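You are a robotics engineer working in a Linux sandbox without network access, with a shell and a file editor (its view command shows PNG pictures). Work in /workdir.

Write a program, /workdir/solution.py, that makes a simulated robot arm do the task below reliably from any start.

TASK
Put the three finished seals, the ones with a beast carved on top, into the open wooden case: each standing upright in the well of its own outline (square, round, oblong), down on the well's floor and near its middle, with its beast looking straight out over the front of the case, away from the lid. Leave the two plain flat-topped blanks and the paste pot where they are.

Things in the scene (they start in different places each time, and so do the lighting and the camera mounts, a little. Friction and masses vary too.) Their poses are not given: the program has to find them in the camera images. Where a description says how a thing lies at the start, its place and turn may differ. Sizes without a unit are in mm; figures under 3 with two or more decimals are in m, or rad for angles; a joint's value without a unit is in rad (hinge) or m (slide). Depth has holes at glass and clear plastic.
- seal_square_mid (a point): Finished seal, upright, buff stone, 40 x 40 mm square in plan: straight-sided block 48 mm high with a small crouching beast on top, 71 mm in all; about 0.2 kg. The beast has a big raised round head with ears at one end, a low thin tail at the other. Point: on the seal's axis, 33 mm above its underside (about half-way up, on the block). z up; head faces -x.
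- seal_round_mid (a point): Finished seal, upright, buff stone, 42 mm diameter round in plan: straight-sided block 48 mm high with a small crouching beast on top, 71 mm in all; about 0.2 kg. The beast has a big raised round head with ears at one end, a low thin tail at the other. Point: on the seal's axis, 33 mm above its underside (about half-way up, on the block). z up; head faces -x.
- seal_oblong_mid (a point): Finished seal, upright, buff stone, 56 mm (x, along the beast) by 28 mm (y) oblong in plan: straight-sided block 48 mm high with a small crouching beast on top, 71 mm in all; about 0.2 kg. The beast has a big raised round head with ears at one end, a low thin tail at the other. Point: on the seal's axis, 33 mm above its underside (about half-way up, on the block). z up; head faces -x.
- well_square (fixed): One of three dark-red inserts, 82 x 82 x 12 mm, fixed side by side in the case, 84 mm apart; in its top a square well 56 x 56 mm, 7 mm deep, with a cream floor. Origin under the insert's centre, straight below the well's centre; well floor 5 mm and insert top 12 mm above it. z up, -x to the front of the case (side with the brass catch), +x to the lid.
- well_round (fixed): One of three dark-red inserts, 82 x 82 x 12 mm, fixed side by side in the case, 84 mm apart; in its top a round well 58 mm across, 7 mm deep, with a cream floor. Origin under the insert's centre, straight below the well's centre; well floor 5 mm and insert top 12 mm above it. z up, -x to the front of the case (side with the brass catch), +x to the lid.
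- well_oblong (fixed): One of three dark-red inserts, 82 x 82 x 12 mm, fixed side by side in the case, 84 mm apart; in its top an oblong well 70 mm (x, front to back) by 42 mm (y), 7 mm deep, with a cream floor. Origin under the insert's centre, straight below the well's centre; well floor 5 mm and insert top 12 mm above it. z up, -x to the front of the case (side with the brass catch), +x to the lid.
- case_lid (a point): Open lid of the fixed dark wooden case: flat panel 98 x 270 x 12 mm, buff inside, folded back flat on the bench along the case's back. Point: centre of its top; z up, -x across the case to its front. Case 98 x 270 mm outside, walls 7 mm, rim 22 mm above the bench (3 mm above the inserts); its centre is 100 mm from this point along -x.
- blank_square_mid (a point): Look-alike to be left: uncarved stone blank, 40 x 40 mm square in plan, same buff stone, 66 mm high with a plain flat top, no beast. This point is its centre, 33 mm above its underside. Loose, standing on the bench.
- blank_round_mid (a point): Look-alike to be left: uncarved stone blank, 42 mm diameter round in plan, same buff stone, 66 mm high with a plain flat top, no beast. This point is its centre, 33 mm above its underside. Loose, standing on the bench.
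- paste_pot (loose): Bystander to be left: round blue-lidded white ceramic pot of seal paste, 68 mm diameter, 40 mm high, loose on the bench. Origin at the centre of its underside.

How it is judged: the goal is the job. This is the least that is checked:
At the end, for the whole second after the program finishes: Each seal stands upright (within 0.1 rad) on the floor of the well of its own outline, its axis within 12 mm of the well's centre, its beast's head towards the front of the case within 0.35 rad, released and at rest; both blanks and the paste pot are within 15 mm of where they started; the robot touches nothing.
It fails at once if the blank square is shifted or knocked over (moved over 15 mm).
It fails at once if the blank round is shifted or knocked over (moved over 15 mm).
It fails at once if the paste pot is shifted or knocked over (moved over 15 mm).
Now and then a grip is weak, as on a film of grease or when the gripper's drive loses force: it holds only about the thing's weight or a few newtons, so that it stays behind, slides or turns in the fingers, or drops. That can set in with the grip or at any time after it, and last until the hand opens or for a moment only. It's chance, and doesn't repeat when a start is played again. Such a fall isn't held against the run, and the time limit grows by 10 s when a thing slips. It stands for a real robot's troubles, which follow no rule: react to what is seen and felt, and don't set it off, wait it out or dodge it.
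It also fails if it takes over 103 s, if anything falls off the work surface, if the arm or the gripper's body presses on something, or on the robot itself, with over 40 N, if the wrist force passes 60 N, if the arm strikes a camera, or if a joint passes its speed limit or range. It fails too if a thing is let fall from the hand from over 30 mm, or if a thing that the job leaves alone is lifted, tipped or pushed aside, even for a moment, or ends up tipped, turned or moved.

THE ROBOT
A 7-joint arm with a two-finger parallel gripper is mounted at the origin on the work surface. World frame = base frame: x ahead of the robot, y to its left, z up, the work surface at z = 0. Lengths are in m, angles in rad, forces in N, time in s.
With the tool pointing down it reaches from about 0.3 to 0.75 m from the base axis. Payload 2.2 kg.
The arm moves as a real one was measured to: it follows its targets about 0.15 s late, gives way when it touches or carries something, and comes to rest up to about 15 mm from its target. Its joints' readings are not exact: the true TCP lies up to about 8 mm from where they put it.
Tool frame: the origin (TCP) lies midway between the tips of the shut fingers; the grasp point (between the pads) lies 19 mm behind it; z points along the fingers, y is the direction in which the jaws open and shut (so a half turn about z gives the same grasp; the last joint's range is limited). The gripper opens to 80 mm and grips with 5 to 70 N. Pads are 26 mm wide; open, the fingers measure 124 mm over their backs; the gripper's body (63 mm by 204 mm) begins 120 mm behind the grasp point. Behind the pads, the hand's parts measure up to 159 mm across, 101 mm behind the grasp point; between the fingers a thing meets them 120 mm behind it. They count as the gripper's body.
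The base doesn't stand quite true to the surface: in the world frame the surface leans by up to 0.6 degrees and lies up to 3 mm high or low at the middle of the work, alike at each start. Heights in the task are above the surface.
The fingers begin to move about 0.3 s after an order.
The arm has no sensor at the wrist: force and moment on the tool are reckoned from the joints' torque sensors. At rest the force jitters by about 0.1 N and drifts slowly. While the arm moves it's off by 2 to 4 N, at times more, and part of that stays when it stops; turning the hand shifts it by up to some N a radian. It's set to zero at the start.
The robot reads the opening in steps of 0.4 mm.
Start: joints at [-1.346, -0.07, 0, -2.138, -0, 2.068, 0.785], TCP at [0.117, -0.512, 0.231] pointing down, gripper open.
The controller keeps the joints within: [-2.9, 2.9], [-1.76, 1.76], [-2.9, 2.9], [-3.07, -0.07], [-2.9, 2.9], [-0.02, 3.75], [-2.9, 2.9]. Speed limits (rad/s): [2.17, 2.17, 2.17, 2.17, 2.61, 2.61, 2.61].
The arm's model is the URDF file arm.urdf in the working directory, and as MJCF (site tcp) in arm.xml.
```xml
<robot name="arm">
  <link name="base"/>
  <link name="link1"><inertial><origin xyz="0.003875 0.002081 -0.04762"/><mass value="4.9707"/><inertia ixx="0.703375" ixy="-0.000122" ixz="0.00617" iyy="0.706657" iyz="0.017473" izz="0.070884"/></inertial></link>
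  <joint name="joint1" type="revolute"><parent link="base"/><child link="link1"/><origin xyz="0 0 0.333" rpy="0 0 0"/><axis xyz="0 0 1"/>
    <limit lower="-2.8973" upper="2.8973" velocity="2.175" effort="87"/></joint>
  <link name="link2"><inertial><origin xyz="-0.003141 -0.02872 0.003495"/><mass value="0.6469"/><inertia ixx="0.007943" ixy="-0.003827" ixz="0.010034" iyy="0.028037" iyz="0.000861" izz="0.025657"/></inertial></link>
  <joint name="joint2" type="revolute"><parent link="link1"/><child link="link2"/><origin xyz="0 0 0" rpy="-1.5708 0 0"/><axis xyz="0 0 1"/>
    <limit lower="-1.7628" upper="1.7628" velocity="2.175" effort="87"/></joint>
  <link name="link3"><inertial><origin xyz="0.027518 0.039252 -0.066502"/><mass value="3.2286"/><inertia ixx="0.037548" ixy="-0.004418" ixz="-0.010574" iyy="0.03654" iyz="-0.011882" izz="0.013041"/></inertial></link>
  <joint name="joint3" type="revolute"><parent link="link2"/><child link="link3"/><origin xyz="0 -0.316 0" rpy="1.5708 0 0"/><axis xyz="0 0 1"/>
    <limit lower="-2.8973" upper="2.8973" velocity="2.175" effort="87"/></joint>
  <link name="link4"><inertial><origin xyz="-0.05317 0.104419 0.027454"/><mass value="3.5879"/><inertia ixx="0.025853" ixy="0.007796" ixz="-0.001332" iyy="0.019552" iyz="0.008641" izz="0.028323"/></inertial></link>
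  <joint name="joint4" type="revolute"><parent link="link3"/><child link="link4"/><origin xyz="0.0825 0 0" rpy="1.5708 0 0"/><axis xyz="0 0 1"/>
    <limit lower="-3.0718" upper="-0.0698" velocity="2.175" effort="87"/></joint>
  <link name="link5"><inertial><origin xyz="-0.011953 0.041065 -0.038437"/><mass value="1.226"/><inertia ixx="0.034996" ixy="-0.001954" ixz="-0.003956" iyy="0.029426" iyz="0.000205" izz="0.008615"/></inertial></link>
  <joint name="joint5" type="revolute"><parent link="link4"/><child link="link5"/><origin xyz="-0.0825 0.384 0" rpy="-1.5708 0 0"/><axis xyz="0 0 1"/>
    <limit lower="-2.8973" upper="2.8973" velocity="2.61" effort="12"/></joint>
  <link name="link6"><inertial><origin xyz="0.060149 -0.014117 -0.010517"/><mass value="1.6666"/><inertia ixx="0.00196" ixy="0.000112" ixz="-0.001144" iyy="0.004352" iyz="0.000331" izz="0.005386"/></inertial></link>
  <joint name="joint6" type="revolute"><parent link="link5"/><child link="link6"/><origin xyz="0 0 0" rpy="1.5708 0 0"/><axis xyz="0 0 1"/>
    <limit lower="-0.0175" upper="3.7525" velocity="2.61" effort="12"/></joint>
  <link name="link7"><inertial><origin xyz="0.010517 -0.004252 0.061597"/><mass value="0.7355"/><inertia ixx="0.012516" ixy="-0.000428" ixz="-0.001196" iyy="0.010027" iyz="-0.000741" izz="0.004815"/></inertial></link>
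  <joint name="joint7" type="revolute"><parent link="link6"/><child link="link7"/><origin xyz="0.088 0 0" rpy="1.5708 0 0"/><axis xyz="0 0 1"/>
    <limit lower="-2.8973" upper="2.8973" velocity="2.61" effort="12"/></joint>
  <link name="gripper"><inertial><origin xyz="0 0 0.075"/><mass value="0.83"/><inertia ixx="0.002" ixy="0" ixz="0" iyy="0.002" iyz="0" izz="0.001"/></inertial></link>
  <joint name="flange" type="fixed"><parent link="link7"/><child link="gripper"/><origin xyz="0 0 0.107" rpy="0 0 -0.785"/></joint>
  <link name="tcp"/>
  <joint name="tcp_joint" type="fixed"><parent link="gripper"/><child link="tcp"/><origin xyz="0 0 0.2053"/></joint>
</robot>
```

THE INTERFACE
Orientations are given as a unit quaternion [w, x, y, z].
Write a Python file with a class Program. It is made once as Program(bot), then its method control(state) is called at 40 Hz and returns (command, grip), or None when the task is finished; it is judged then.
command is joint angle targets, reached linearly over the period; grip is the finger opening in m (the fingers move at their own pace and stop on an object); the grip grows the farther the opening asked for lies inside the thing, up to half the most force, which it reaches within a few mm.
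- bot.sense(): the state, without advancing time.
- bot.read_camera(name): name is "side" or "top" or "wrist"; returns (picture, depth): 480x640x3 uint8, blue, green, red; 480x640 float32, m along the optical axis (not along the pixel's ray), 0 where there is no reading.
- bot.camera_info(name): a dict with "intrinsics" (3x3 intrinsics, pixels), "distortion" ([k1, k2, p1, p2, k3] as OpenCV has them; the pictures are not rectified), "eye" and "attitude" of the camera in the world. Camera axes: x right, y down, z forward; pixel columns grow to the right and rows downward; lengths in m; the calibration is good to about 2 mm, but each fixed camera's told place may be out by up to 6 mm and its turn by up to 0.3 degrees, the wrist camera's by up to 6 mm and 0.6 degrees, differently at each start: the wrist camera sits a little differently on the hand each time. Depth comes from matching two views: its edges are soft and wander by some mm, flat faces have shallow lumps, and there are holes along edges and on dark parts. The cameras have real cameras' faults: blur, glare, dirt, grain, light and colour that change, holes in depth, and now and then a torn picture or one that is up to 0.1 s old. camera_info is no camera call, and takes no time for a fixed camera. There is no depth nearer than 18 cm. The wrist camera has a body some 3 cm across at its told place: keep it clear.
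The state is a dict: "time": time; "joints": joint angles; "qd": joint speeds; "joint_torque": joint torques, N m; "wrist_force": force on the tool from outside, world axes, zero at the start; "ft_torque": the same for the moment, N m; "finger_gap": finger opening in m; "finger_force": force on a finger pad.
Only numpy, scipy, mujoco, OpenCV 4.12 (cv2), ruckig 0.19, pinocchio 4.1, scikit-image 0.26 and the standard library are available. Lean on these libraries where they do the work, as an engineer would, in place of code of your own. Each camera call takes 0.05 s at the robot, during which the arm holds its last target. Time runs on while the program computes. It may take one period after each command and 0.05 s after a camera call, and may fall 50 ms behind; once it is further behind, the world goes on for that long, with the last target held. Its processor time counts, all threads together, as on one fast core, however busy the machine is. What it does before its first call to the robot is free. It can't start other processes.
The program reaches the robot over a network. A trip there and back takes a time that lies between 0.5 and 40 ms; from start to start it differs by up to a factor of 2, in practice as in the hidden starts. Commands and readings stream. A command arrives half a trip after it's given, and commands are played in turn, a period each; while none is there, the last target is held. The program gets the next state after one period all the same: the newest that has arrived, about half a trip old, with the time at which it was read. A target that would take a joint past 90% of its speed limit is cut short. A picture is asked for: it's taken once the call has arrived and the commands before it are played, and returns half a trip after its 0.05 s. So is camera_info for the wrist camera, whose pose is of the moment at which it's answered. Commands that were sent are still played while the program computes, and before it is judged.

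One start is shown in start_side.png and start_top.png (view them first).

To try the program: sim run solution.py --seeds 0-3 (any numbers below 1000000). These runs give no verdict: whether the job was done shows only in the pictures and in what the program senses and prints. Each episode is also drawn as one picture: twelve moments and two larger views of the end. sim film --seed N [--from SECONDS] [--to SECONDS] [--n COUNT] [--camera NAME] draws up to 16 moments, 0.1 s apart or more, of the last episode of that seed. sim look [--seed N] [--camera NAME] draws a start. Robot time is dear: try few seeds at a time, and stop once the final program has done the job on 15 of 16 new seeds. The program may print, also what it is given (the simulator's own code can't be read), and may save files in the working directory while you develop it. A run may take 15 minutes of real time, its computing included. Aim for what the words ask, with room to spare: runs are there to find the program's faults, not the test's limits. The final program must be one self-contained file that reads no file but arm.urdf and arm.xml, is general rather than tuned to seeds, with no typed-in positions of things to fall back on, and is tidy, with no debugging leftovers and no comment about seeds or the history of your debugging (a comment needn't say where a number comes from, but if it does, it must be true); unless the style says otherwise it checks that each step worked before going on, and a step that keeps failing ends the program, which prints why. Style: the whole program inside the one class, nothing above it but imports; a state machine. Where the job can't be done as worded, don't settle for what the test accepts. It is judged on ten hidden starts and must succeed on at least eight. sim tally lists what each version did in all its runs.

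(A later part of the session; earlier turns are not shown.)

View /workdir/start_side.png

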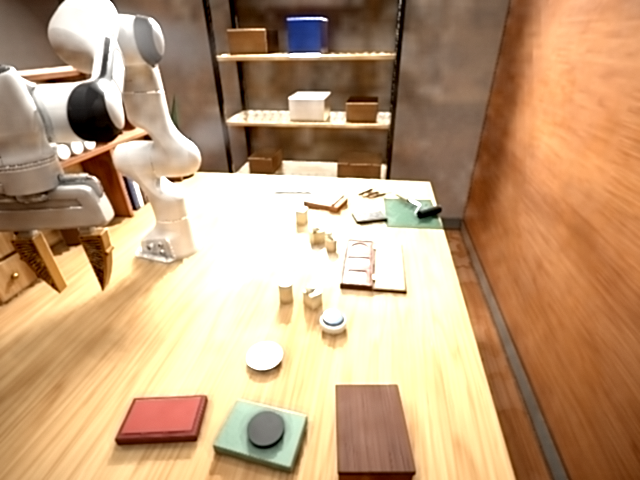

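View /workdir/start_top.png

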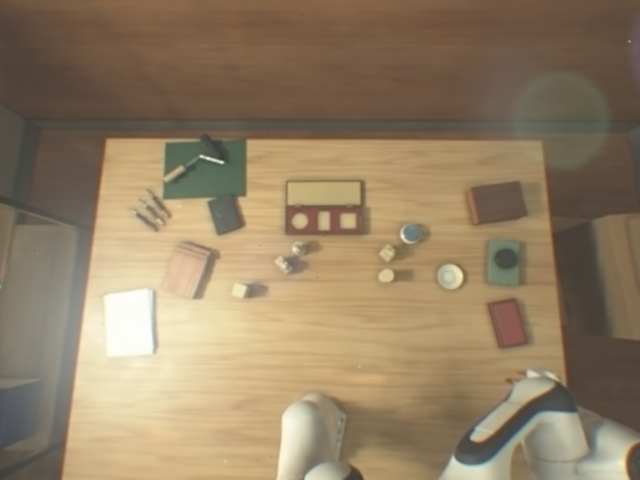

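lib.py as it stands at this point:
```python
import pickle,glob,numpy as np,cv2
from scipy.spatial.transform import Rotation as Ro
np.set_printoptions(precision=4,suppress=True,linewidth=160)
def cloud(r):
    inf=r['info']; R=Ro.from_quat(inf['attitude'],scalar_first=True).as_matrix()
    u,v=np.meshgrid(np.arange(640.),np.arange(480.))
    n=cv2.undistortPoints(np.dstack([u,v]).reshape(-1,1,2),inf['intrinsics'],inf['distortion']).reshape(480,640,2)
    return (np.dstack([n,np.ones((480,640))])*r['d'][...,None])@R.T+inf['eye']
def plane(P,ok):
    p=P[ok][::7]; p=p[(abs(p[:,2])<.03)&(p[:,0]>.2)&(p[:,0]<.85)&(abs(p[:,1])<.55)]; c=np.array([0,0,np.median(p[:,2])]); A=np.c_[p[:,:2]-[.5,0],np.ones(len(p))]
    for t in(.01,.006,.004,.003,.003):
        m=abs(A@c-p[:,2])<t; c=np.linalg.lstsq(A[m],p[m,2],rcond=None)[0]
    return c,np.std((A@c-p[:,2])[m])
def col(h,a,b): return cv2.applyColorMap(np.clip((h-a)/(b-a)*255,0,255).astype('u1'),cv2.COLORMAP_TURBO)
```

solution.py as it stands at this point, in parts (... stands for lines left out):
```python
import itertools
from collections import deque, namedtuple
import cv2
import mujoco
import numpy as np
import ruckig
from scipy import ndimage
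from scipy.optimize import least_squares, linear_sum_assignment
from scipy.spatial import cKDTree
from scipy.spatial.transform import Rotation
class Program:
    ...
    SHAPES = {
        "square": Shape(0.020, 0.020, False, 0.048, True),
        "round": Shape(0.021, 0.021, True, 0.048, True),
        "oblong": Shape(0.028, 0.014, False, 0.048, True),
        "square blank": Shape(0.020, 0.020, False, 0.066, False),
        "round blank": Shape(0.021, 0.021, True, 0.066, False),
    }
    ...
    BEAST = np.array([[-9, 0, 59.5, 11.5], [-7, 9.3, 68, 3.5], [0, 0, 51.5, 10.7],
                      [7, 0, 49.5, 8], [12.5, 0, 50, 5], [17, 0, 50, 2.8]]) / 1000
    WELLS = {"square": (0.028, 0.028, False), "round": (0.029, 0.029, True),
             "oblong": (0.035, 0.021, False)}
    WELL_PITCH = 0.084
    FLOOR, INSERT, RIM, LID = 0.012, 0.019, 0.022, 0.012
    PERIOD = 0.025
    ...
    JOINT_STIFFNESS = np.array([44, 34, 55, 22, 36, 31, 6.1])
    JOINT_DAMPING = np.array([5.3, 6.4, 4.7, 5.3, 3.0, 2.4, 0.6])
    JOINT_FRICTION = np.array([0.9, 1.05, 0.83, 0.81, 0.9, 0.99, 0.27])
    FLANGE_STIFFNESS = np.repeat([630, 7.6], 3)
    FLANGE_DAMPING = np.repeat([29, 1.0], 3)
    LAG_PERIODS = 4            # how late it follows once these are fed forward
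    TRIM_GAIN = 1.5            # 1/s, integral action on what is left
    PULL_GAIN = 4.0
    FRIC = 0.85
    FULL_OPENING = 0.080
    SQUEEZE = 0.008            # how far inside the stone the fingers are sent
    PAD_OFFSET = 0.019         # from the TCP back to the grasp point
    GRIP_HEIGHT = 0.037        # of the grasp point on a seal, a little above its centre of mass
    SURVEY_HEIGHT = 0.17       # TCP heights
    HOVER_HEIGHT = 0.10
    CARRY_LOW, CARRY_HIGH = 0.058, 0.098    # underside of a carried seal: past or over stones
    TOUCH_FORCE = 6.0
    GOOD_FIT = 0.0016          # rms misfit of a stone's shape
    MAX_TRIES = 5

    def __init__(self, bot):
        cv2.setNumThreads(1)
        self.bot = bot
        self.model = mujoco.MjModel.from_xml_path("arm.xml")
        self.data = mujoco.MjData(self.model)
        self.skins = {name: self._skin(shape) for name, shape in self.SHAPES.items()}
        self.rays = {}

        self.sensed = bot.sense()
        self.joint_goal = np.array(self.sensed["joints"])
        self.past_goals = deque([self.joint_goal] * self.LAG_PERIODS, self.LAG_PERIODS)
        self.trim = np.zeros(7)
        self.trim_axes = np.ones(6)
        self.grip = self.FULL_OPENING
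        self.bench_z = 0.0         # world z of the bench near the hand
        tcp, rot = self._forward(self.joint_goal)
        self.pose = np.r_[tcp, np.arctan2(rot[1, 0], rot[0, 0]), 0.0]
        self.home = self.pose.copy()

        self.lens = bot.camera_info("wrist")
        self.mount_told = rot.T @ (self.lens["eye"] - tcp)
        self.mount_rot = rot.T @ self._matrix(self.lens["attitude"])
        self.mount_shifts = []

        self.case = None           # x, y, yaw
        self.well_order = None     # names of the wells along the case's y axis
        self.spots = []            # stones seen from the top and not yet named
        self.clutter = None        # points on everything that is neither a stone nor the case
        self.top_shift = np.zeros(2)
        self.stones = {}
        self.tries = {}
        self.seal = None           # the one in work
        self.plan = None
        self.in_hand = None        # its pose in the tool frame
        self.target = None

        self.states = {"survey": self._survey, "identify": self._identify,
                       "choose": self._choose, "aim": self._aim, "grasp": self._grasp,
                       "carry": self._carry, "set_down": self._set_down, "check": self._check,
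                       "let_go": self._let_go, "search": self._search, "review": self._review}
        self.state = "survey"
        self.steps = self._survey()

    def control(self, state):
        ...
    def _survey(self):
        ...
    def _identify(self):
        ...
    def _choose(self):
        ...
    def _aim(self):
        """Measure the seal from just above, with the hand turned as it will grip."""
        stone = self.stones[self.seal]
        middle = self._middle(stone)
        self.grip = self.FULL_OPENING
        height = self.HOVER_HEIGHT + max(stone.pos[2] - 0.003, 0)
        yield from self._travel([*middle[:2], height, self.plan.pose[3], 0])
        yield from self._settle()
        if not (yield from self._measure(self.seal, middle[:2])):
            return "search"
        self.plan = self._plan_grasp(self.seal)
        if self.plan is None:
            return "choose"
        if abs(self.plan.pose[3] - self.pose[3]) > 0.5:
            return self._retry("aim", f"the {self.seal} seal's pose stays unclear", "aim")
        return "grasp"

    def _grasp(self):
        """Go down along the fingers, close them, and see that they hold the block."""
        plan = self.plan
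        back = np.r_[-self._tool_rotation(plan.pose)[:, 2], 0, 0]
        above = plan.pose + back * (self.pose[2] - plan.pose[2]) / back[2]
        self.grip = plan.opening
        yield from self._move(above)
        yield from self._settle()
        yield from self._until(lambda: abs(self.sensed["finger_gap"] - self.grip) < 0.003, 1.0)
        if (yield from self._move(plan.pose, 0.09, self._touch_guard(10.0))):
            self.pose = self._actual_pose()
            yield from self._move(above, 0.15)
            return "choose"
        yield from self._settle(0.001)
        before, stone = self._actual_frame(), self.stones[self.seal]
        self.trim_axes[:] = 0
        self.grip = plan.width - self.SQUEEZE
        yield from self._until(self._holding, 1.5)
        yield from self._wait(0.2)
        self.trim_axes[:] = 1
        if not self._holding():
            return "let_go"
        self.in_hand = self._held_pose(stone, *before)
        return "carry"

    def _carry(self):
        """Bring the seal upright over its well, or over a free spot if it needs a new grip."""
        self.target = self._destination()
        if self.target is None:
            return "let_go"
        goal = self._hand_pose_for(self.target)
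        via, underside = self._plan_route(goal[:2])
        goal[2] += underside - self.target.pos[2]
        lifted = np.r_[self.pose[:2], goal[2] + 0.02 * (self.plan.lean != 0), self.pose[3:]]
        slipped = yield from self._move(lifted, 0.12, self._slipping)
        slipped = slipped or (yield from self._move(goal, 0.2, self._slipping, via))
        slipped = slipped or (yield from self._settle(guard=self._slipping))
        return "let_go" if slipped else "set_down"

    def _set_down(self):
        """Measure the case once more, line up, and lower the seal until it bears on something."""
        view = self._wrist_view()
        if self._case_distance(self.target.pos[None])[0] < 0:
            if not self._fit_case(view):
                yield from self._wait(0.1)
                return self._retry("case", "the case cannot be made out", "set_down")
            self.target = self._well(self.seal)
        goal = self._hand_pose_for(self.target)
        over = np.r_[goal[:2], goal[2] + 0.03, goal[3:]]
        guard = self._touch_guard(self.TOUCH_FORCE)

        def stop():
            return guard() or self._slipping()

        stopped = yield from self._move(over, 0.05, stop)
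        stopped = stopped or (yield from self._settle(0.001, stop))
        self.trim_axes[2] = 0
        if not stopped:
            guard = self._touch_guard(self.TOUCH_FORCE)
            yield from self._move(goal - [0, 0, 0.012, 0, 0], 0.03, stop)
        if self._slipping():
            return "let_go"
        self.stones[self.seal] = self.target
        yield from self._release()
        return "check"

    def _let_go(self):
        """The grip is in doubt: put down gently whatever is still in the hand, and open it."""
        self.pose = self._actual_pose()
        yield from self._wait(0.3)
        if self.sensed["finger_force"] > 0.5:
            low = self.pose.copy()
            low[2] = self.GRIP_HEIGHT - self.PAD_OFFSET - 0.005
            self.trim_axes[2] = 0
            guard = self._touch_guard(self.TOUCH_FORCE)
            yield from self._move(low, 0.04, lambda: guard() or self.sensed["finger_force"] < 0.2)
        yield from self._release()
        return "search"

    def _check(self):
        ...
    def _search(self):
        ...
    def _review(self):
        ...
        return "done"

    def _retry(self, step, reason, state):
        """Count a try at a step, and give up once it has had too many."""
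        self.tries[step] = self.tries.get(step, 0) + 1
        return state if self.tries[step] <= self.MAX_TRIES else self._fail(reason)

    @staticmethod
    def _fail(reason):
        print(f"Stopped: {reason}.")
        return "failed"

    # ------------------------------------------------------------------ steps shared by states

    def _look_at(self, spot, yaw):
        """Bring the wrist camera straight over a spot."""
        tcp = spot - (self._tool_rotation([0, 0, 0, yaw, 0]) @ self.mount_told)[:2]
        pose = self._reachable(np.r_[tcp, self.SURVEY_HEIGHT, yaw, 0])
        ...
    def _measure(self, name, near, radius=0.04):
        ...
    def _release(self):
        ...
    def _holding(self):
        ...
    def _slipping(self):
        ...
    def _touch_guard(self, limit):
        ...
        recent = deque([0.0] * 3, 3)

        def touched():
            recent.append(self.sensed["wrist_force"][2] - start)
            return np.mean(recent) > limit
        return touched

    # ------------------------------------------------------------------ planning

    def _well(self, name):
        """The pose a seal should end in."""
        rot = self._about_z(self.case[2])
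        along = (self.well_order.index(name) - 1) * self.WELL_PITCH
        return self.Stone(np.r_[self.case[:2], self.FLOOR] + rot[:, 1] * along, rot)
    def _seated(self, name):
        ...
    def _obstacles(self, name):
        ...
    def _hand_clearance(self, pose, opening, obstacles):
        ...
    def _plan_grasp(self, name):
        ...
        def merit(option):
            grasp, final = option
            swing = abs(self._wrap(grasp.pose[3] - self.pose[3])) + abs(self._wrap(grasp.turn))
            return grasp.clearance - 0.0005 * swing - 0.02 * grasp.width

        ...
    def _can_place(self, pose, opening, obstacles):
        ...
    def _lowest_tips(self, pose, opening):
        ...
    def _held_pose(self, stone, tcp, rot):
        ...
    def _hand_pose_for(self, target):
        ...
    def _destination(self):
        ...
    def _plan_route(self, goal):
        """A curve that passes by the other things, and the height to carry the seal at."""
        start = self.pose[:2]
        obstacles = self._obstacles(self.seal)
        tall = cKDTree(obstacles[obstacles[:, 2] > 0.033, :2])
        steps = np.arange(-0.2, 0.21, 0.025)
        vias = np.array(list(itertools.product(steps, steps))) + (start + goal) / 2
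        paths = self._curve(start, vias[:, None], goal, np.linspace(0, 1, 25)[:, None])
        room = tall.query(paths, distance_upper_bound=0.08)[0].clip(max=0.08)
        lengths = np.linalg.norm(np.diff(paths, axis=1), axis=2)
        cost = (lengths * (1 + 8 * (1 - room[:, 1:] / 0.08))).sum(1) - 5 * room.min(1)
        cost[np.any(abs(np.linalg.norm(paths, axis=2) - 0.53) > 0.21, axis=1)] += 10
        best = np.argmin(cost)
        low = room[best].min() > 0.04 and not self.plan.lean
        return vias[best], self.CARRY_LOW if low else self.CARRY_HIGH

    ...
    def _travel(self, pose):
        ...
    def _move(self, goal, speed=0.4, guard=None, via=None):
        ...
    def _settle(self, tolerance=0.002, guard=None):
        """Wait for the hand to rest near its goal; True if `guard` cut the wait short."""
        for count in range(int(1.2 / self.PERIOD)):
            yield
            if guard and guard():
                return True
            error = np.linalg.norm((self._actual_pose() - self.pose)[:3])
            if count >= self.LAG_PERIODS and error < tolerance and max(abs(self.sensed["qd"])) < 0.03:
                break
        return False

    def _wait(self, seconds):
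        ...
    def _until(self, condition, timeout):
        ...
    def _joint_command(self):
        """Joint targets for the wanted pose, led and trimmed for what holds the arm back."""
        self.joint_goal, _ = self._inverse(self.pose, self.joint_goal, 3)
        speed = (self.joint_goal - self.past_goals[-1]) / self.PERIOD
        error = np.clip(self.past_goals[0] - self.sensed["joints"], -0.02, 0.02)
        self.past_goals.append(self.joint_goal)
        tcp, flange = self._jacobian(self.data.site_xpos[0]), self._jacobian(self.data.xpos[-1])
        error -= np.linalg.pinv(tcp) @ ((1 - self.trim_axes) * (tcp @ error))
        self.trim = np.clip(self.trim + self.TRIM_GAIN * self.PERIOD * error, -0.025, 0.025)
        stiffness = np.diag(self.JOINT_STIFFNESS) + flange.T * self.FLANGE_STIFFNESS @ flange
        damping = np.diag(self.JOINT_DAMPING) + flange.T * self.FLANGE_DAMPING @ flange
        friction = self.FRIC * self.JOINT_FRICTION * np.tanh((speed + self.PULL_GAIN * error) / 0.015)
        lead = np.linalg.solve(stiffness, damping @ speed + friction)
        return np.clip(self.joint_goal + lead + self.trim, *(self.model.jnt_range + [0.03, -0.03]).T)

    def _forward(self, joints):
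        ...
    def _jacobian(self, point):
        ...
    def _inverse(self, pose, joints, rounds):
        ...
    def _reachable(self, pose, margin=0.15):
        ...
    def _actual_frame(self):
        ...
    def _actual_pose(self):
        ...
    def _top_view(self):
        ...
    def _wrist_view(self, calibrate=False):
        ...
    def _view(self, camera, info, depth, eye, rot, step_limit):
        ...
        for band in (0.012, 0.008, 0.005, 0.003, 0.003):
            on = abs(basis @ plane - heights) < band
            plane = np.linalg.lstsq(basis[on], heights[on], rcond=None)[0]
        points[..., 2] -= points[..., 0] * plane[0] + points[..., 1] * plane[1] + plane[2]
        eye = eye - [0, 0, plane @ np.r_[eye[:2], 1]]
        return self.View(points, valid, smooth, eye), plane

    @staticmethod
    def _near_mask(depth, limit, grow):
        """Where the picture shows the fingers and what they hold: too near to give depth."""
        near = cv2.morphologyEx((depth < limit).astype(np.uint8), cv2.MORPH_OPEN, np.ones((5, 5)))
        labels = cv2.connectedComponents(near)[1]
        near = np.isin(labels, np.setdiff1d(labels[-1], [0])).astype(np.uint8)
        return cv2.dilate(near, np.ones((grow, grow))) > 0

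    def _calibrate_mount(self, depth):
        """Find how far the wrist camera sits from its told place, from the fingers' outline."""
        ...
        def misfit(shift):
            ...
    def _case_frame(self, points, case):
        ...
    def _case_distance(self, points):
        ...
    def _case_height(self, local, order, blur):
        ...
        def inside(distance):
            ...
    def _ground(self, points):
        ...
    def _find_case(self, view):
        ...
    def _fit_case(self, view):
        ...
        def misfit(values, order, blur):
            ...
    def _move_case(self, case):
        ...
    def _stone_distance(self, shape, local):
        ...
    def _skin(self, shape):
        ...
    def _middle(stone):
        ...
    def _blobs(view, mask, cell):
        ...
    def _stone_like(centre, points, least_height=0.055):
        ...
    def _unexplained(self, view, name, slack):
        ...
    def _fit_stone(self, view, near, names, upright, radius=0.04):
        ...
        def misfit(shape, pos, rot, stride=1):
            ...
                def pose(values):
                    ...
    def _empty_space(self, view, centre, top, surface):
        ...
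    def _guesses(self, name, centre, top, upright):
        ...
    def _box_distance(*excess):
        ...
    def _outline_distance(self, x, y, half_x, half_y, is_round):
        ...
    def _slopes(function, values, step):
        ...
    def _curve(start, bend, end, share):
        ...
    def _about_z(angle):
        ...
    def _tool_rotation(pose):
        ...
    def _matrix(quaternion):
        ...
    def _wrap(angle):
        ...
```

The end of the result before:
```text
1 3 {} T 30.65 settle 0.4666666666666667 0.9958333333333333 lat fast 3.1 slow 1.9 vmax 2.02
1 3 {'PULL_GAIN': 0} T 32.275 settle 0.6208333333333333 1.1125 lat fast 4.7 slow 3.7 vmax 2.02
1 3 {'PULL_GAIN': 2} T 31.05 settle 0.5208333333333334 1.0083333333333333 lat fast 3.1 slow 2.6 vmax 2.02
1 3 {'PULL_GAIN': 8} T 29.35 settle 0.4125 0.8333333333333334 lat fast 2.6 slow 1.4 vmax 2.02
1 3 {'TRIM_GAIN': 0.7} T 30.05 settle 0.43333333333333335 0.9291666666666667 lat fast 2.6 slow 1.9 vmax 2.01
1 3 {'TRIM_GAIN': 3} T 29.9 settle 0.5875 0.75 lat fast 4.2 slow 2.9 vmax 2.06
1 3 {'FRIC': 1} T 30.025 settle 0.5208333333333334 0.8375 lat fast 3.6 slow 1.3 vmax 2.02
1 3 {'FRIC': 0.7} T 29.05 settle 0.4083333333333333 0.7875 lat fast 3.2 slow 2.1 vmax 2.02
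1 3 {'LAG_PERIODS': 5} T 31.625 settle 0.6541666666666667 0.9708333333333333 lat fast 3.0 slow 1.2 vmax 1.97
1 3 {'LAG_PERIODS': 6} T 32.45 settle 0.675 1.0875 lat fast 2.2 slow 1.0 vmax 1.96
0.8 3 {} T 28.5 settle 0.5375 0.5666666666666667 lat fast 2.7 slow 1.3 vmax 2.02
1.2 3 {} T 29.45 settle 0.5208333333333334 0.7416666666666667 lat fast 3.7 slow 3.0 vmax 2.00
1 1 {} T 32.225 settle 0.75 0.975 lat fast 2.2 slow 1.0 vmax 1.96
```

```bash
cd /workdir; python - <<'E'
s=open('solution.py').read()
s=s.replace('''    PULL_GAIN = 4.0
    FRIC = 0.85
''','''    PULL_GAIN = 6.0            # 1/s, leans on a joint that sticks short of its goal
''').replace("self.FRIC *","0.8 *")
s=s.replace("error = np.linalg.norm((self._actual_pose() - self.pose)[:3])","error = np.linalg.norm((self._actual_pose() - self.pose)[:3] * [1, 1, 0.4])")
s=s.replace("yield from self._settle(0.001)\n        before","yield from self._settle()\n        before").replace("self._settle(0.001, stop)","self._settle(0.0012, stop)")
open('solution.py','w').write(s)
E
cat > rp.py <<'E'
from lib import *
from solution import Program
def load(tag):
    pics,tr=pickle.load(open(f'data/r{tag}.pk','rb')); return pics,tr
class Bot:
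    def __init__(s,pics,tr): s.pics=pics; s.st=tr[0][0]; s.k=0; s.cur=None
    def sense(s): return s.st
    def camera_info(s,n): return next(p for p in s.pics if p['n']==n)['info']
    def read_camera(s,n):
        if n=='top': r=s.pics[s.k%3]; s.k+=1
        else: r=s.cur
        return r['im'],r['d']
def make(tag,cls=Program):
    pics,tr=load(tag); b=Bot(pics,tr); p=cls(b)
    try: next(p._survey())
    except StopIteration: pass
    return p,b,pics
def at(p,b,r):
    b.cur=r; b.st=r['st']; p.case=r['case'].copy(); p.well_order=r['order']; p.stones={k:p.Stone(*v) for k,v in r['stones'].items()}; p.mount_shifts=list(r['shifts']); p.seal=r['seal']
    return p._wrist_view(calibrate=not r['shifts'])
def proj(p,r,P):
    tcp,rot=p._forward(r['st']['joints']); eye=tcp+rot@(p.mount_told+np.median(p.mount_shifts,0)); P=P.copy(); P[:,2]+=P[:,:2]@p.plane[:2]+p.plane[2]
    return cv2.projectPoints((P-eye)@(rot@p.mount_rot),np.zeros(3),np.zeros(3),p.lens['intrinsics'],p.lens['distortion'])[0][:,0]
class P2(Program):
    def _view(s,*a):
        v,s.plane=super()._view(*a); return v,s.plane
def ring(hx,hy,rnd,z):
    if rnd: a=np.linspace(0,6.283,40); return np.c_[hx*np.cos(a),hx*np.sin(a),np.full(40,z)]
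    return np.array([[hx,hy,z],[hx,-hy,z],[-hx,-hy,z],[-hx,hy,z]])
def draw(p,r,k=2):
    im=cv2.resize(cv2.convertScaleAbs(r['im'],alpha=140/np.percentile(r['im'],70)),None,fx=k,fy=k,interpolation=cv2.INTER_CUBIC)
    def L(P,c): cv2.polylines(im,[((proj(p,r,P)+.5)*k*16-8).astype('i4')],1,c,1,cv2.LINE_AA,4)
    if p.well_order:
      for n in p.WELLS:
        w=p._well(n); L(ring(*p.WELLS[n],.007)@w.rot.T+w.pos,(0,255,0))
    L(ring(.049,.135,0,.022)@p._about_z(p.case[2]).T+np.r_[p.case[:2],0],(0,255,0))
    for n,s in p.stones.items():
        sh=p.SHAPES[n]; L(ring(*sh[:3],sh.height)@s.rot.T+s.pos,(255,0,0))
    return im
E
cat > v7.py <<'E'
from rp import *
p,b,pics=make('1799223473_9546',P2); t=[]
for i in (10,11,13,15):
    r=pics[i]; v=at(p,b,r); c=p.case.copy(); print(p._fit_case(v),p.case,p.case-c)
    if r['state']!='set_down':
      for n in ([r['seal']] if i<15 else p.WELLS):
        p.stones[n]=p._fit_stone(v,p.stones[n].pos[:2],[n],True)[n][1]
    t.append(draw(p,r)[:860,140:1140])
cv2.imwrite('m.png',np.vstack([np.hstack(t[:2]),np.hstack(t[2:])]))
E
python v7.py
```

View /workdir/m.png

```text
True [ 0.5999 -0.0364 -0.0957] [-0.0034 -0.0004  0.0042]
True [ 0.5994 -0.0362 -0.0964] [-0.0004  0.0006 -0.0012]
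True [ 0.6053 -0.0355 -0.0951] [0.0059 0.0007 0.0014]
True [ 0.6008 -0.0363 -0.0945] [-0.0045  0.0004 -0.0005]
```

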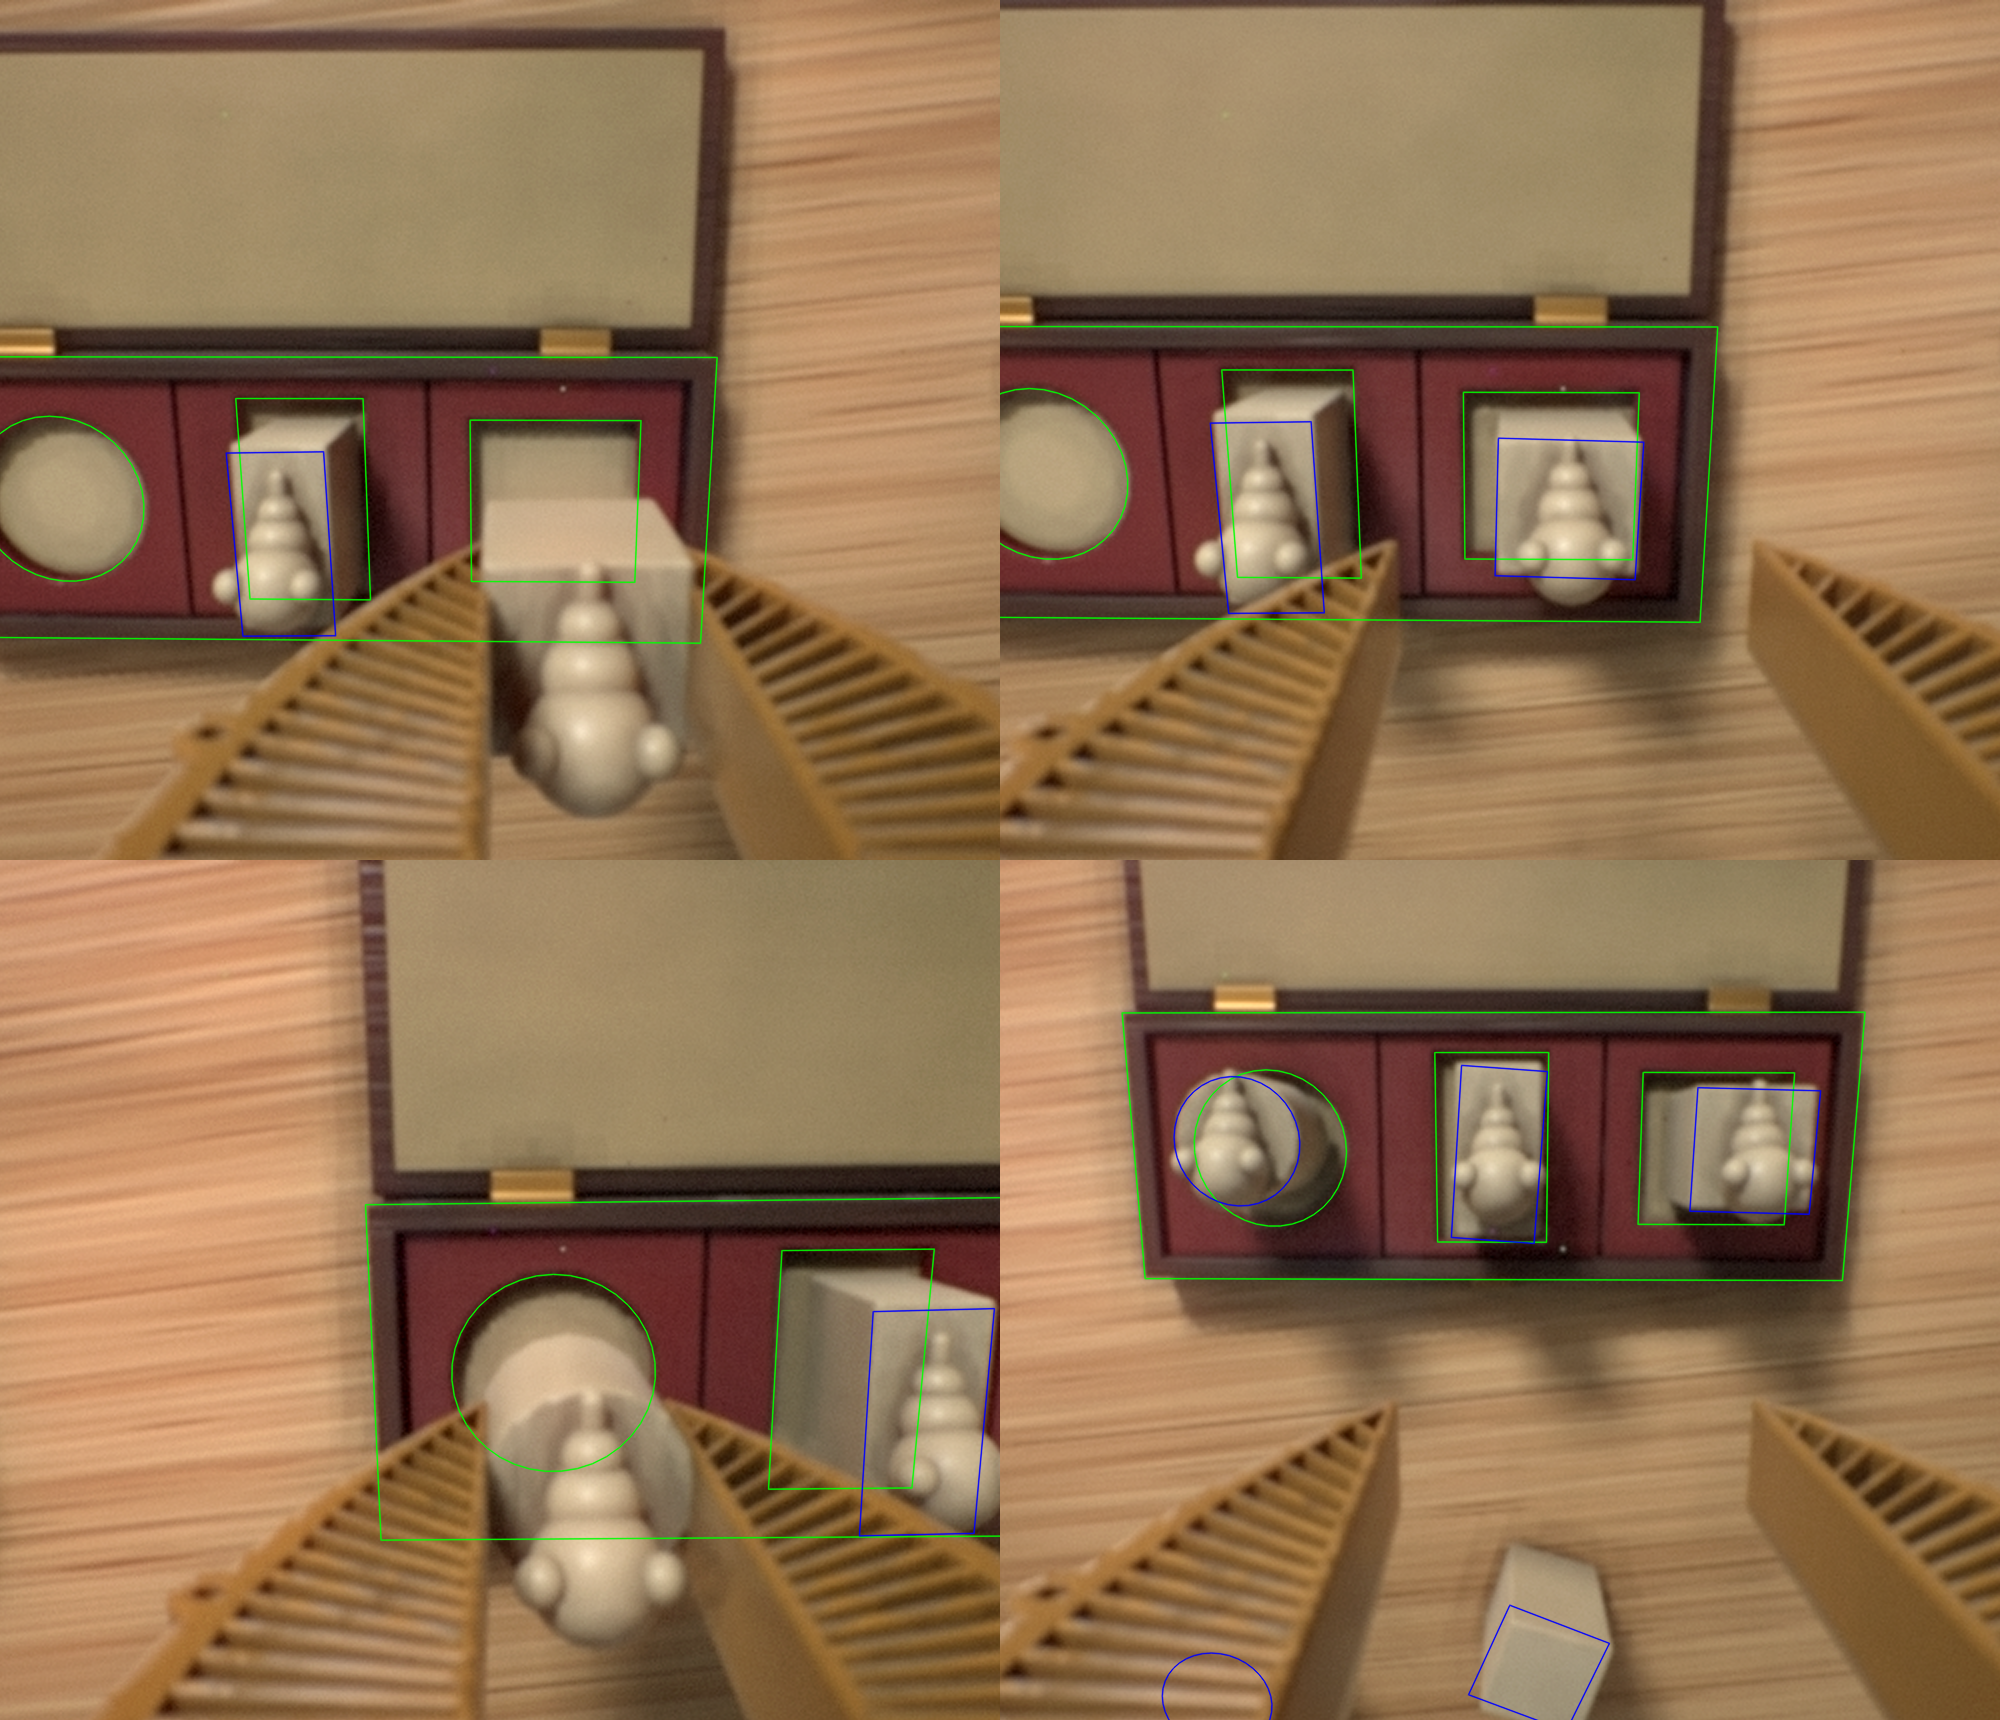

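```bash
cd /workdir; python - <<'E'
s=open('solution.py').read()
a=s.index("    def _set_down"); b=s.index("    def _let_go")
s=s[:a]+'''    def _line_up(self):
        """Come down to just above the place, and measure the case once more from there."""
        stop = self._either(self._touch_guard(self.TOUCH_FORCE), self._slipping)
        over = self._hand_pose_for(self.target) + [0, 0, self.LINE_UP_HEIGHT, 0, 0]
        if (yield from self._move(over, 0.07, stop)) or (yield from self._settle(0.004, stop)):
            return "let_go"
        view = self._wrist_view()
        if self._case_distance(self.target.pos[None])[0] < 0:
            if not self._fit_case(view):
                return self._retry("case", "the case cannot be made out", "line_up")
            self.target = self._well(self.seal)
        over = self._hand_pose_for(self.target) + [0, 0, self.LINE_UP_HEIGHT - 0.005, 0, 0]
        if (yield from self._move(over, 0.05, stop)) or (yield from self._settle(0.0015, stop)):
            return "let_go"
        return "set_down"

    def _set_down(self):
        """Lower the seal until it bears on something, and release it."""
        stop = self._either(self._touch_guard(self.TOUCH_FORCE), self._slipping)
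        self.trim_axes[2] = 0
        yield from self._move(self._hand_pose_for(self.target) - [0, 0, 0.010, 0, 0], 0.025, stop)
        if self._slipping():
            return "let_go"
        self.stones[self.seal] = self.target
        yield from self._release()
        return "check"

'''+s[b:]
s=s.replace('''        slipped = slipped or (yield from self._settle(guard=self._slipping))
        return "let_go" if slipped else "set_down"''','''        return "let_go" if slipped else "line_up"''')
s=s.replace('''"carry": self._carry, "set_down": self._set_down, "check": self._check,
                       "let_go"''','''"carry": self._carry, "line_up": self._line_up,
                       "set_down": self._set_down, "check": self._check,
                       "let_go"''')
s=s.replace("    TOUCH_FORCE = 6.0","    LINE_UP_HEIGHT = 0.028     # above the place where it is to stand\n    TOUCH_FORCE = 6.0")
s=s.replace('''    # ------------------------------------------------------------------ planning''','''    @staticmethod
    def _either(first, second):
        return lambda: first() or second()

    # ------------------------------------------------------------------ planning''')
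s=s.replace("+ abs(self._wrap(grasp.turn))","+ abs(self._wrap(grasp.turn)) * 0.7")
s=s.replace("(1 + 8 * (1","(1 + 5 * (1").replace("self._move(goal, 0.2, self._slipping, via)","self._move(goal, 0.25, self._slipping, via)")
open('solution.py','w').write(s)
E
cat > go.sh <<'E'
cat solution.py wrap.txt $2 > dbg.py; sim run dbg.py --seeds $1 > last.log; cat last.log >> all.log; grep -vE "identify|route|choose|drawn|printed|set_down |line_up " last.log | cut -c1-170
E
bash go.sh 2-5
```

```text
seed 2: ran (52.69 s, 2.09 s of it while the program computed)
  peaks (forces smoothed over 0.04 s; joint_speed as a share of its limit): {'wrist_N': 7.39, 'joint_speed': 0.64}
    tag 1799223772_13166
          case True [0.6005 0.1384 0.0695] [-0.0075 -0.0136  0.0695] ('round', 'square', 'oblong')
      8.72 aim square 
          fit[7] aim square [0.75] [0.4913 0.1167 0.0001] [ 0.  -0.  -0.2] 
      9.77 grasp square [ 0.4912  0.1166  0.0181 -0.2027  0.    ] w 0.04 open 0.062 clear 0.0110 turn 0.00 lean 0.00
     12.66 carry square in hand [-0.0014  0.      0.0175] gap 0.0384 f 35.0
          release: z 0.0289 vs goal [ 0.0006 -0.     -0.0006] F [-1.7  0.4  6.3] gap 0.0384 35.0
          fit[9] check square [0.81] [0.6022 0.139  0.0121] [ 0.   -0.    0.03] WELL off [ 0.8 -0.6  0.1] yaw [ 0.001 -0.003 -0.036]
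     20.35 aim round 
          fit[10] aim round [0.87] [ 0.4673 -0.0006  0.0007] [0.02 0.03 1.95] 
     22.07 grasp round [0.4676 0.0008 0.0186 0.1151 0.    ] w 0.042 open 0.064 clear 0.0110 turn 4.45 lean 0.00
     25.28 carry round in hand [-0.0025  0.      0.0181] gap 0.0399 f 34.9
          release: z 0.0295 vs goal [ 0.0011  0.0002 -0.0007] F [-2.3 -1.   5.3] gap 0.0399 35.0
          fit[12] check round [0.8] [0.6037 0.0564 0.0125] [0.01 0.01 0.09] WELL off [-1.2 -0.5  0.5] yaw [0.013 0.014 0.015]
     33.02 aim oblong 
          fit[13] aim oblong [0.84] [ 0.5507 -0.3962  0.0005] [-0.01  0.01 -1.34] 
     35.23 grasp oblong [ 0.551  -0.3964  0.0185 -1.3397  0.    ] w 0.028 open 0.050 clear 0.0110 turn 0.00 lean 0.00
     38.14 carry oblong in hand [-0.0005  0.      0.0155] gap 0.0262 f 35.0
          release: z 0.0284 vs goal [0.0001 0.0001 0.0009] F [-0.9 -0.2  4.5] gap 0.0262 35.0
          fit[15] check oblong [0.89] [0.5962 0.2239 0.0122] [-0.    0.01  0.03] WELL off [-1.4  0.1  0.2] yaw [-0.002  0.008 -0.038]
     49.70 review oblong 
          fit[16] review square [0.82] [0.6005 0.1379 0.0125] [-0.01  0.02  0.04] WELL off [-0.5 -0.7  0.5] yaw [-0.015  0.018 -0.026]
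          fit[17] review round [0.8] [0.6046 0.052  0.0125] [-0.02  0.02  0.01] WELL off [-1.3 -2.6  0.5] yaw [-0.022  0.024 -0.059]
          fit[18] review oblong [0.92] [0.5933 0.2232 0.0125] [-0.01  0.01  0.07] WELL off [-1.3  0.8  0.5] yaw [-0.006  0.011  0.008]
    All three seals stand in their wells.
     51.02 done oblong 
    mount [ 0.0043 -0.0016  0.0002] {'square': 1, 'round': 1, 'oblong': 1}
seed 3: ran (56.4 s, 2.54 s of it while the program computed)
  peaks (forces smoothed over 0.04 s; joint_speed as a share of its limit): {'wrist_N': 7.21, 'joint_speed': 0.73}
    tag 1799223772_13164
          case True [ 0.6177  0.0632 -0.2295] [-0.0063 -0.0008 -0.02  ] ('oblong', 'square', 'round')
      8.15 aim round 
          fit[7] aim round [0.75] [ 0.5084  0.0916 -0.0001] [0.   0.01 0.24] 
      9.31 grasp round [ 0.5087  0.0917  0.0179 -0.0204  0.    ] w 0.042 open 0.064 clear 0.0110 turn 6.02 lean 0.00
     12.27 carry round in hand [-0.0017  0.      0.0169] gap 0.0395 f 35.0
          release: z 0.029 vs goal [ 0.0003 -0.0003  0.0001] F [-2.4  0.1  4.4] gap 0.0395 35.0
          fit[9] check round [0.78] [0.6418 0.1448 0.0115] [ 0.    0.01 -0.21] WELL off [ 1.3  0.1 -0.5] yaw [0.003 0.006 0.021]
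     19.62 aim square 
          fit[10] aim square [0.77] [ 0.4711  0.1861 -0.0001] [0.01 0.   1.65] 
     21.82 grasp square [0.4713 0.1862 0.0179 0.0753 0.    ] w 0.04 open 0.062 clear 0.0110 turn 4.71 lean 0.00
     24.76 carry square in hand [-0.0021  0.      0.0177] gap 0.0395 f 35.0
          release: z 0.0297 vs goal [ 0.0012  0.     -0.0001] F [-0.5 -0.9  3.7] gap 0.0395 35.0
          fit[12] check square [0.7] [0.6218 0.0622 0.0116] [-0.01 -0.01 -0.2 ] WELL off [ 2.  -0.2 -0.4] yaw [-0.011 -0.01   0.027]
     32.67 aim oblong 
          fit[13] aim oblong [0.8] [ 0.4977 -0.2312 -0.0002] [0.   0.01 0.62] 
     35.02 grasp oblong [ 0.4979 -0.2312  0.0178  0.62    0.    ] w 0.028 open 0.050 clear 0.0110 turn 0.00 lean 0.00
     37.98 let_go oblong !!!!!! gap 0.0274 f 8.6 [ 0.4995 -0.232   0.017   0.62    0.    ]
          release: z 0.0153 vs goal [-0.1207 -0.2949 -0.0145] F [-0.1 -1.2  0.5] gap 0.0277 6.5
          fit[14] search oblong [0.75] [ 0.4984 -0.2327 -0.0002] [0.01 0.   0.62] 
     41.21 aim oblong 
          fit[15] aim oblong [0.77] [ 0.4987 -0.2331 -0.    ] [0.01 0.   0.6 ] 
     41.76 grasp oblong [ 0.499  -0.2334  0.018   0.5962  0.    ] w 0.028 open 0.050 clear 0.0110 turn 0.00 lean 0.00
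     44.73 carry oblong in hand [-0.0006 -0.      0.0171] gap 0.0262 f 35.0
          release: z 0.0296 vs goal [0.0013 0.0007 0.0005] F [-2.2 -0.1  5.1] gap 0.0262 35.0
          fit[17] check oblong [0.73] [ 0.6002 -0.0183  0.0116] [ 0.    0.01 -0.19] WELL off [ 2.6  0.7 -0.4] yaw [0.    0.007 0.039]
     53.38 review oblong 
          fit[18] review square [0.79] [0.6195 0.0634 0.0116] [ 0.    0.01 -0.23] WELL off [ 2.1 -0.7 -0.4] yaw [ 0.001  0.013 -0.002]
          fit[19] review round [0.82] [0.6378 0.146  0.0117] [ 0.01  0.01 -0.22] WELL off [ 0.9  0.7 -0.3] yaw [0.012 0.007 0.014]
          fit[20] review oblong [0.79] [ 0.6013 -0.0189  0.0118] [-0.01  0.01 -0.23] WELL off [ 2.8 -0.1 -0.2] yaw [-0.008  0.005 -0.002]
    All three seals stand in their wells.
     54.63 done oblong 
    mount [-0.0008 -0.0007  0.0055] {'round': 1, 'square': 1, 'oblong': 2}
seed 4: ran (51.03 s, 2.05 s of it while the program computed)
  peaks (forces smoothed over 0.04 s; joint_speed as a share of its limit): {'wrist_N': 4.93, 'joint_speed': 0.66}
    tag 1799223772_13165
          case True [0.5429 0.1218 0.0847] [-0.0011 -0.0062 -0.02  ] ('round', 'oblong', 'square')
      8.07 aim square 
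          fit[7] aim square [0.77] [ 0.4283  0.1122 -0.0001] [-0.01  0.01  1.68] 
      9.69 grasp square [0.4281 0.1125 0.0179 1.677  0.    ] w 0.04 open 0.062 clear 0.0110 turn 0.00 lean 0.00
     12.82 carry square in hand [-0.001  -0.      0.0181] gap 0.0384 f 35.0
          release: z 0.0291 vs goal [ 0.0008  0.0001 -0.0011] F [ 3.2 -0.1  3.2] gap 0.0384 35.0
          fit[9] check square [0.74] [0.5437 0.2069 0.0116] [0.01 0.   0.09] WELL off [ 3.6  0.6 -0.4] yaw [0.005 0.005 0.008]
     20.30 aim round 
          fit[10] aim round [0.84] [ 0.4207  0.2824 -0.    ] [-0.    0.01  0.15] 
     21.72 grasp round [0.4212 0.2825 0.018  0.154  0.    ] w 0.042 open 0.064 clear 0.0110 turn 0.00 lean 0.00
     24.93 carry round in hand [-0.0026  0.      0.0179] gap 0.0395 f 35.0
          release: z 0.0291 vs goal [ 0.0007 -0.0004 -0.0008] F [3.  1.4 3.2] gap 0.0395 35.0
          fit[12] check round [0.72] [0.5496 0.0366 0.0118] [-0.01  0.02  0.1 ] WELL off [ 1.1 -1.4 -0.2] yaw [-0.008  0.021  0.013]
     33.20 aim oblong 
          fit[13] aim oblong [0.79] [ 0.4841 -0.2466  0.    ] [-0.02  0.   -1.06] 
     35.35 grasp oblong [ 0.4849 -0.2464  0.018  -1.0649  0.    ] w 0.028 open 0.042 clear 0.0043 turn 0.00 lean 0.00
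     38.25 carry oblong in hand [-0.0008  0.      0.0159] gap 0.0262 f 35.0
          release: z 0.0275 vs goal [ 0.0001 -0.0003 -0.0005] F [ 2.  -1.3  3.9] gap 0.0262 35.0
          fit[15] check oblong [0.84] [0.5444 0.1207 0.0118] [-0.02  0.01  0.08] WELL off [ 0.2 -1.3 -0.2] yaw [-0.024  0.006 -0.005]
     47.89 review oblong 
          fit[16] review square [0.86] [0.5394 0.2068 0.0117] [-0.01  0.01  0.11] WELL off [ 4.3  0.9 -0.3] yaw [-0.007  0.008  0.025]
          fit[17] review round [0.76] [0.551  0.0361 0.0119] [-0.02  0.02  0.05] WELL off [ 1.2 -2.5 -0.1] yaw [-0.021  0.019 -0.032]
          fit[18] review oblong [0.8] [0.5432 0.1228 0.0118] [ 0.01 -0.    0.05] WELL off [ 0.7  0.8 -0.2] yaw [ 0.005 -0.002 -0.032]
    All three seals stand in their wells.
     49.14 done oblong 
    mount [-0.0018 -0.0009  0.0003] {'square': 1, 'round': 1, 'oblong': 1}
seed 5: ran (51.93 s, 2.07 s of it while the program computed)
  peaks (forces smoothed over 0.04 s; joint_speed as a share of its limit): {'wrist_N': 5.54, 'joint_speed': 0.71}
    tag 1799223772_13162
          case True [ 0.6323  0.1028 -0.259 ] [ 0.0003 -0.0092  0.0551] ('round', 'oblong', 'square')
      8.24 aim round 
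          fit[7] aim round [0.74] [0.4167 0.1596 0.0001] [-0.    0.   -1.29] 
      9.85 grasp round [ 0.4168  0.1595  0.0181 -1.2917  0.    ] w 0.042 open 0.064 clear 0.0110 turn 0.00 lean 0.00
     12.99 carry round in hand [-0.0003  0.      0.0179] gap 0.0395 f 35.0
          release: z 0.0334 vs goal [ 0.0007 -0.0004  0.0035] F [-2.6 -2.2  4.1] gap 0.0384 35.0
          fit[9] check round [0.78] [0.6084 0.0212 0.0119] [-0.01  0.01 -0.25] WELL off [-0.4 -1.5 -0.1] yaw [-0.013  0.011  0.008]
     20.98 aim oblong 
          fit[10] aim oblong [0.8] [ 0.4889 -0.0227  0.0002] [0.01 0.01 0.88] 
     22.61 grasp oblong [ 0.4895 -0.0225  0.0182  0.8772  0.    ] w 0.028 open 0.050 clear 0.0110 turn 0.00 lean 0.00
     25.90 carry oblong in hand [-0.0017 -0.      0.0178] gap 0.0262 f 35.0
          release: z 0.0286 vs goal [ 0.0004 -0.     -0.0012] F [-2.4 -2.8  4.7] gap 0.0262 35.0
          fit[12] check oblong [0.75] [0.6359 0.1018 0.0117] [-0.01  0.   -0.27] WELL off [ 3.3 -0.9 -0.3] yaw [-0.011  0.003 -0.013]
     34.32 aim square 
          fit[13] aim square [0.81] [ 0.4644 -0.1385 -0.    ] [-0.01 -0.    1.3 ] 
     36.24 grasp square [ 0.4642 -0.1386  0.018   1.3036  0.    ] w 0.04 open 0.062 clear 0.0110 turn 0.00 lean 0.00
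     39.48 carry square in hand [-0.0002 -0.      0.0177] gap 0.0384 f 35.0
          release: z 0.0289 vs goal [ 0.0002 -0.0002 -0.0009] F [-1.8 -2.9  3.7] gap 0.0384 35.0
          fit[15] check square [0.77] [0.6599 0.1835 0.0115] [ 0.    0.   -0.28] WELL off [ 3.2  0.2 -0.5] yaw [ 0.002  0.004 -0.018]
     48.85 review square 
          fit[16] review square [1.01] [0.6571 0.1845 0.0117] [-0.01  0.02 -0.27] WELL off [ 2.4  1.1 -0.3] yaw [-0.007  0.021 -0.013]
          fit[17] review round [0.76] [0.6099 0.0197 0.0119] [-0.01  0.02 -0.24] WELL off [-0.2 -2.1 -0.1] yaw [-0.009  0.019  0.023]
          fit[18] review oblong [0.85] [0.635  0.1027 0.0121] [ 0.01  0.01 -0.29] WELL off [2.4 1.  0.1] yaw [ 0.012  0.014 -0.027]
    All three seals stand in their wells.
     50.23 done oblong 
    mount [-0.0052 -0.002   0.0025] {'round': 1, 'oblong': 1, 'square': 1}
4 run
```

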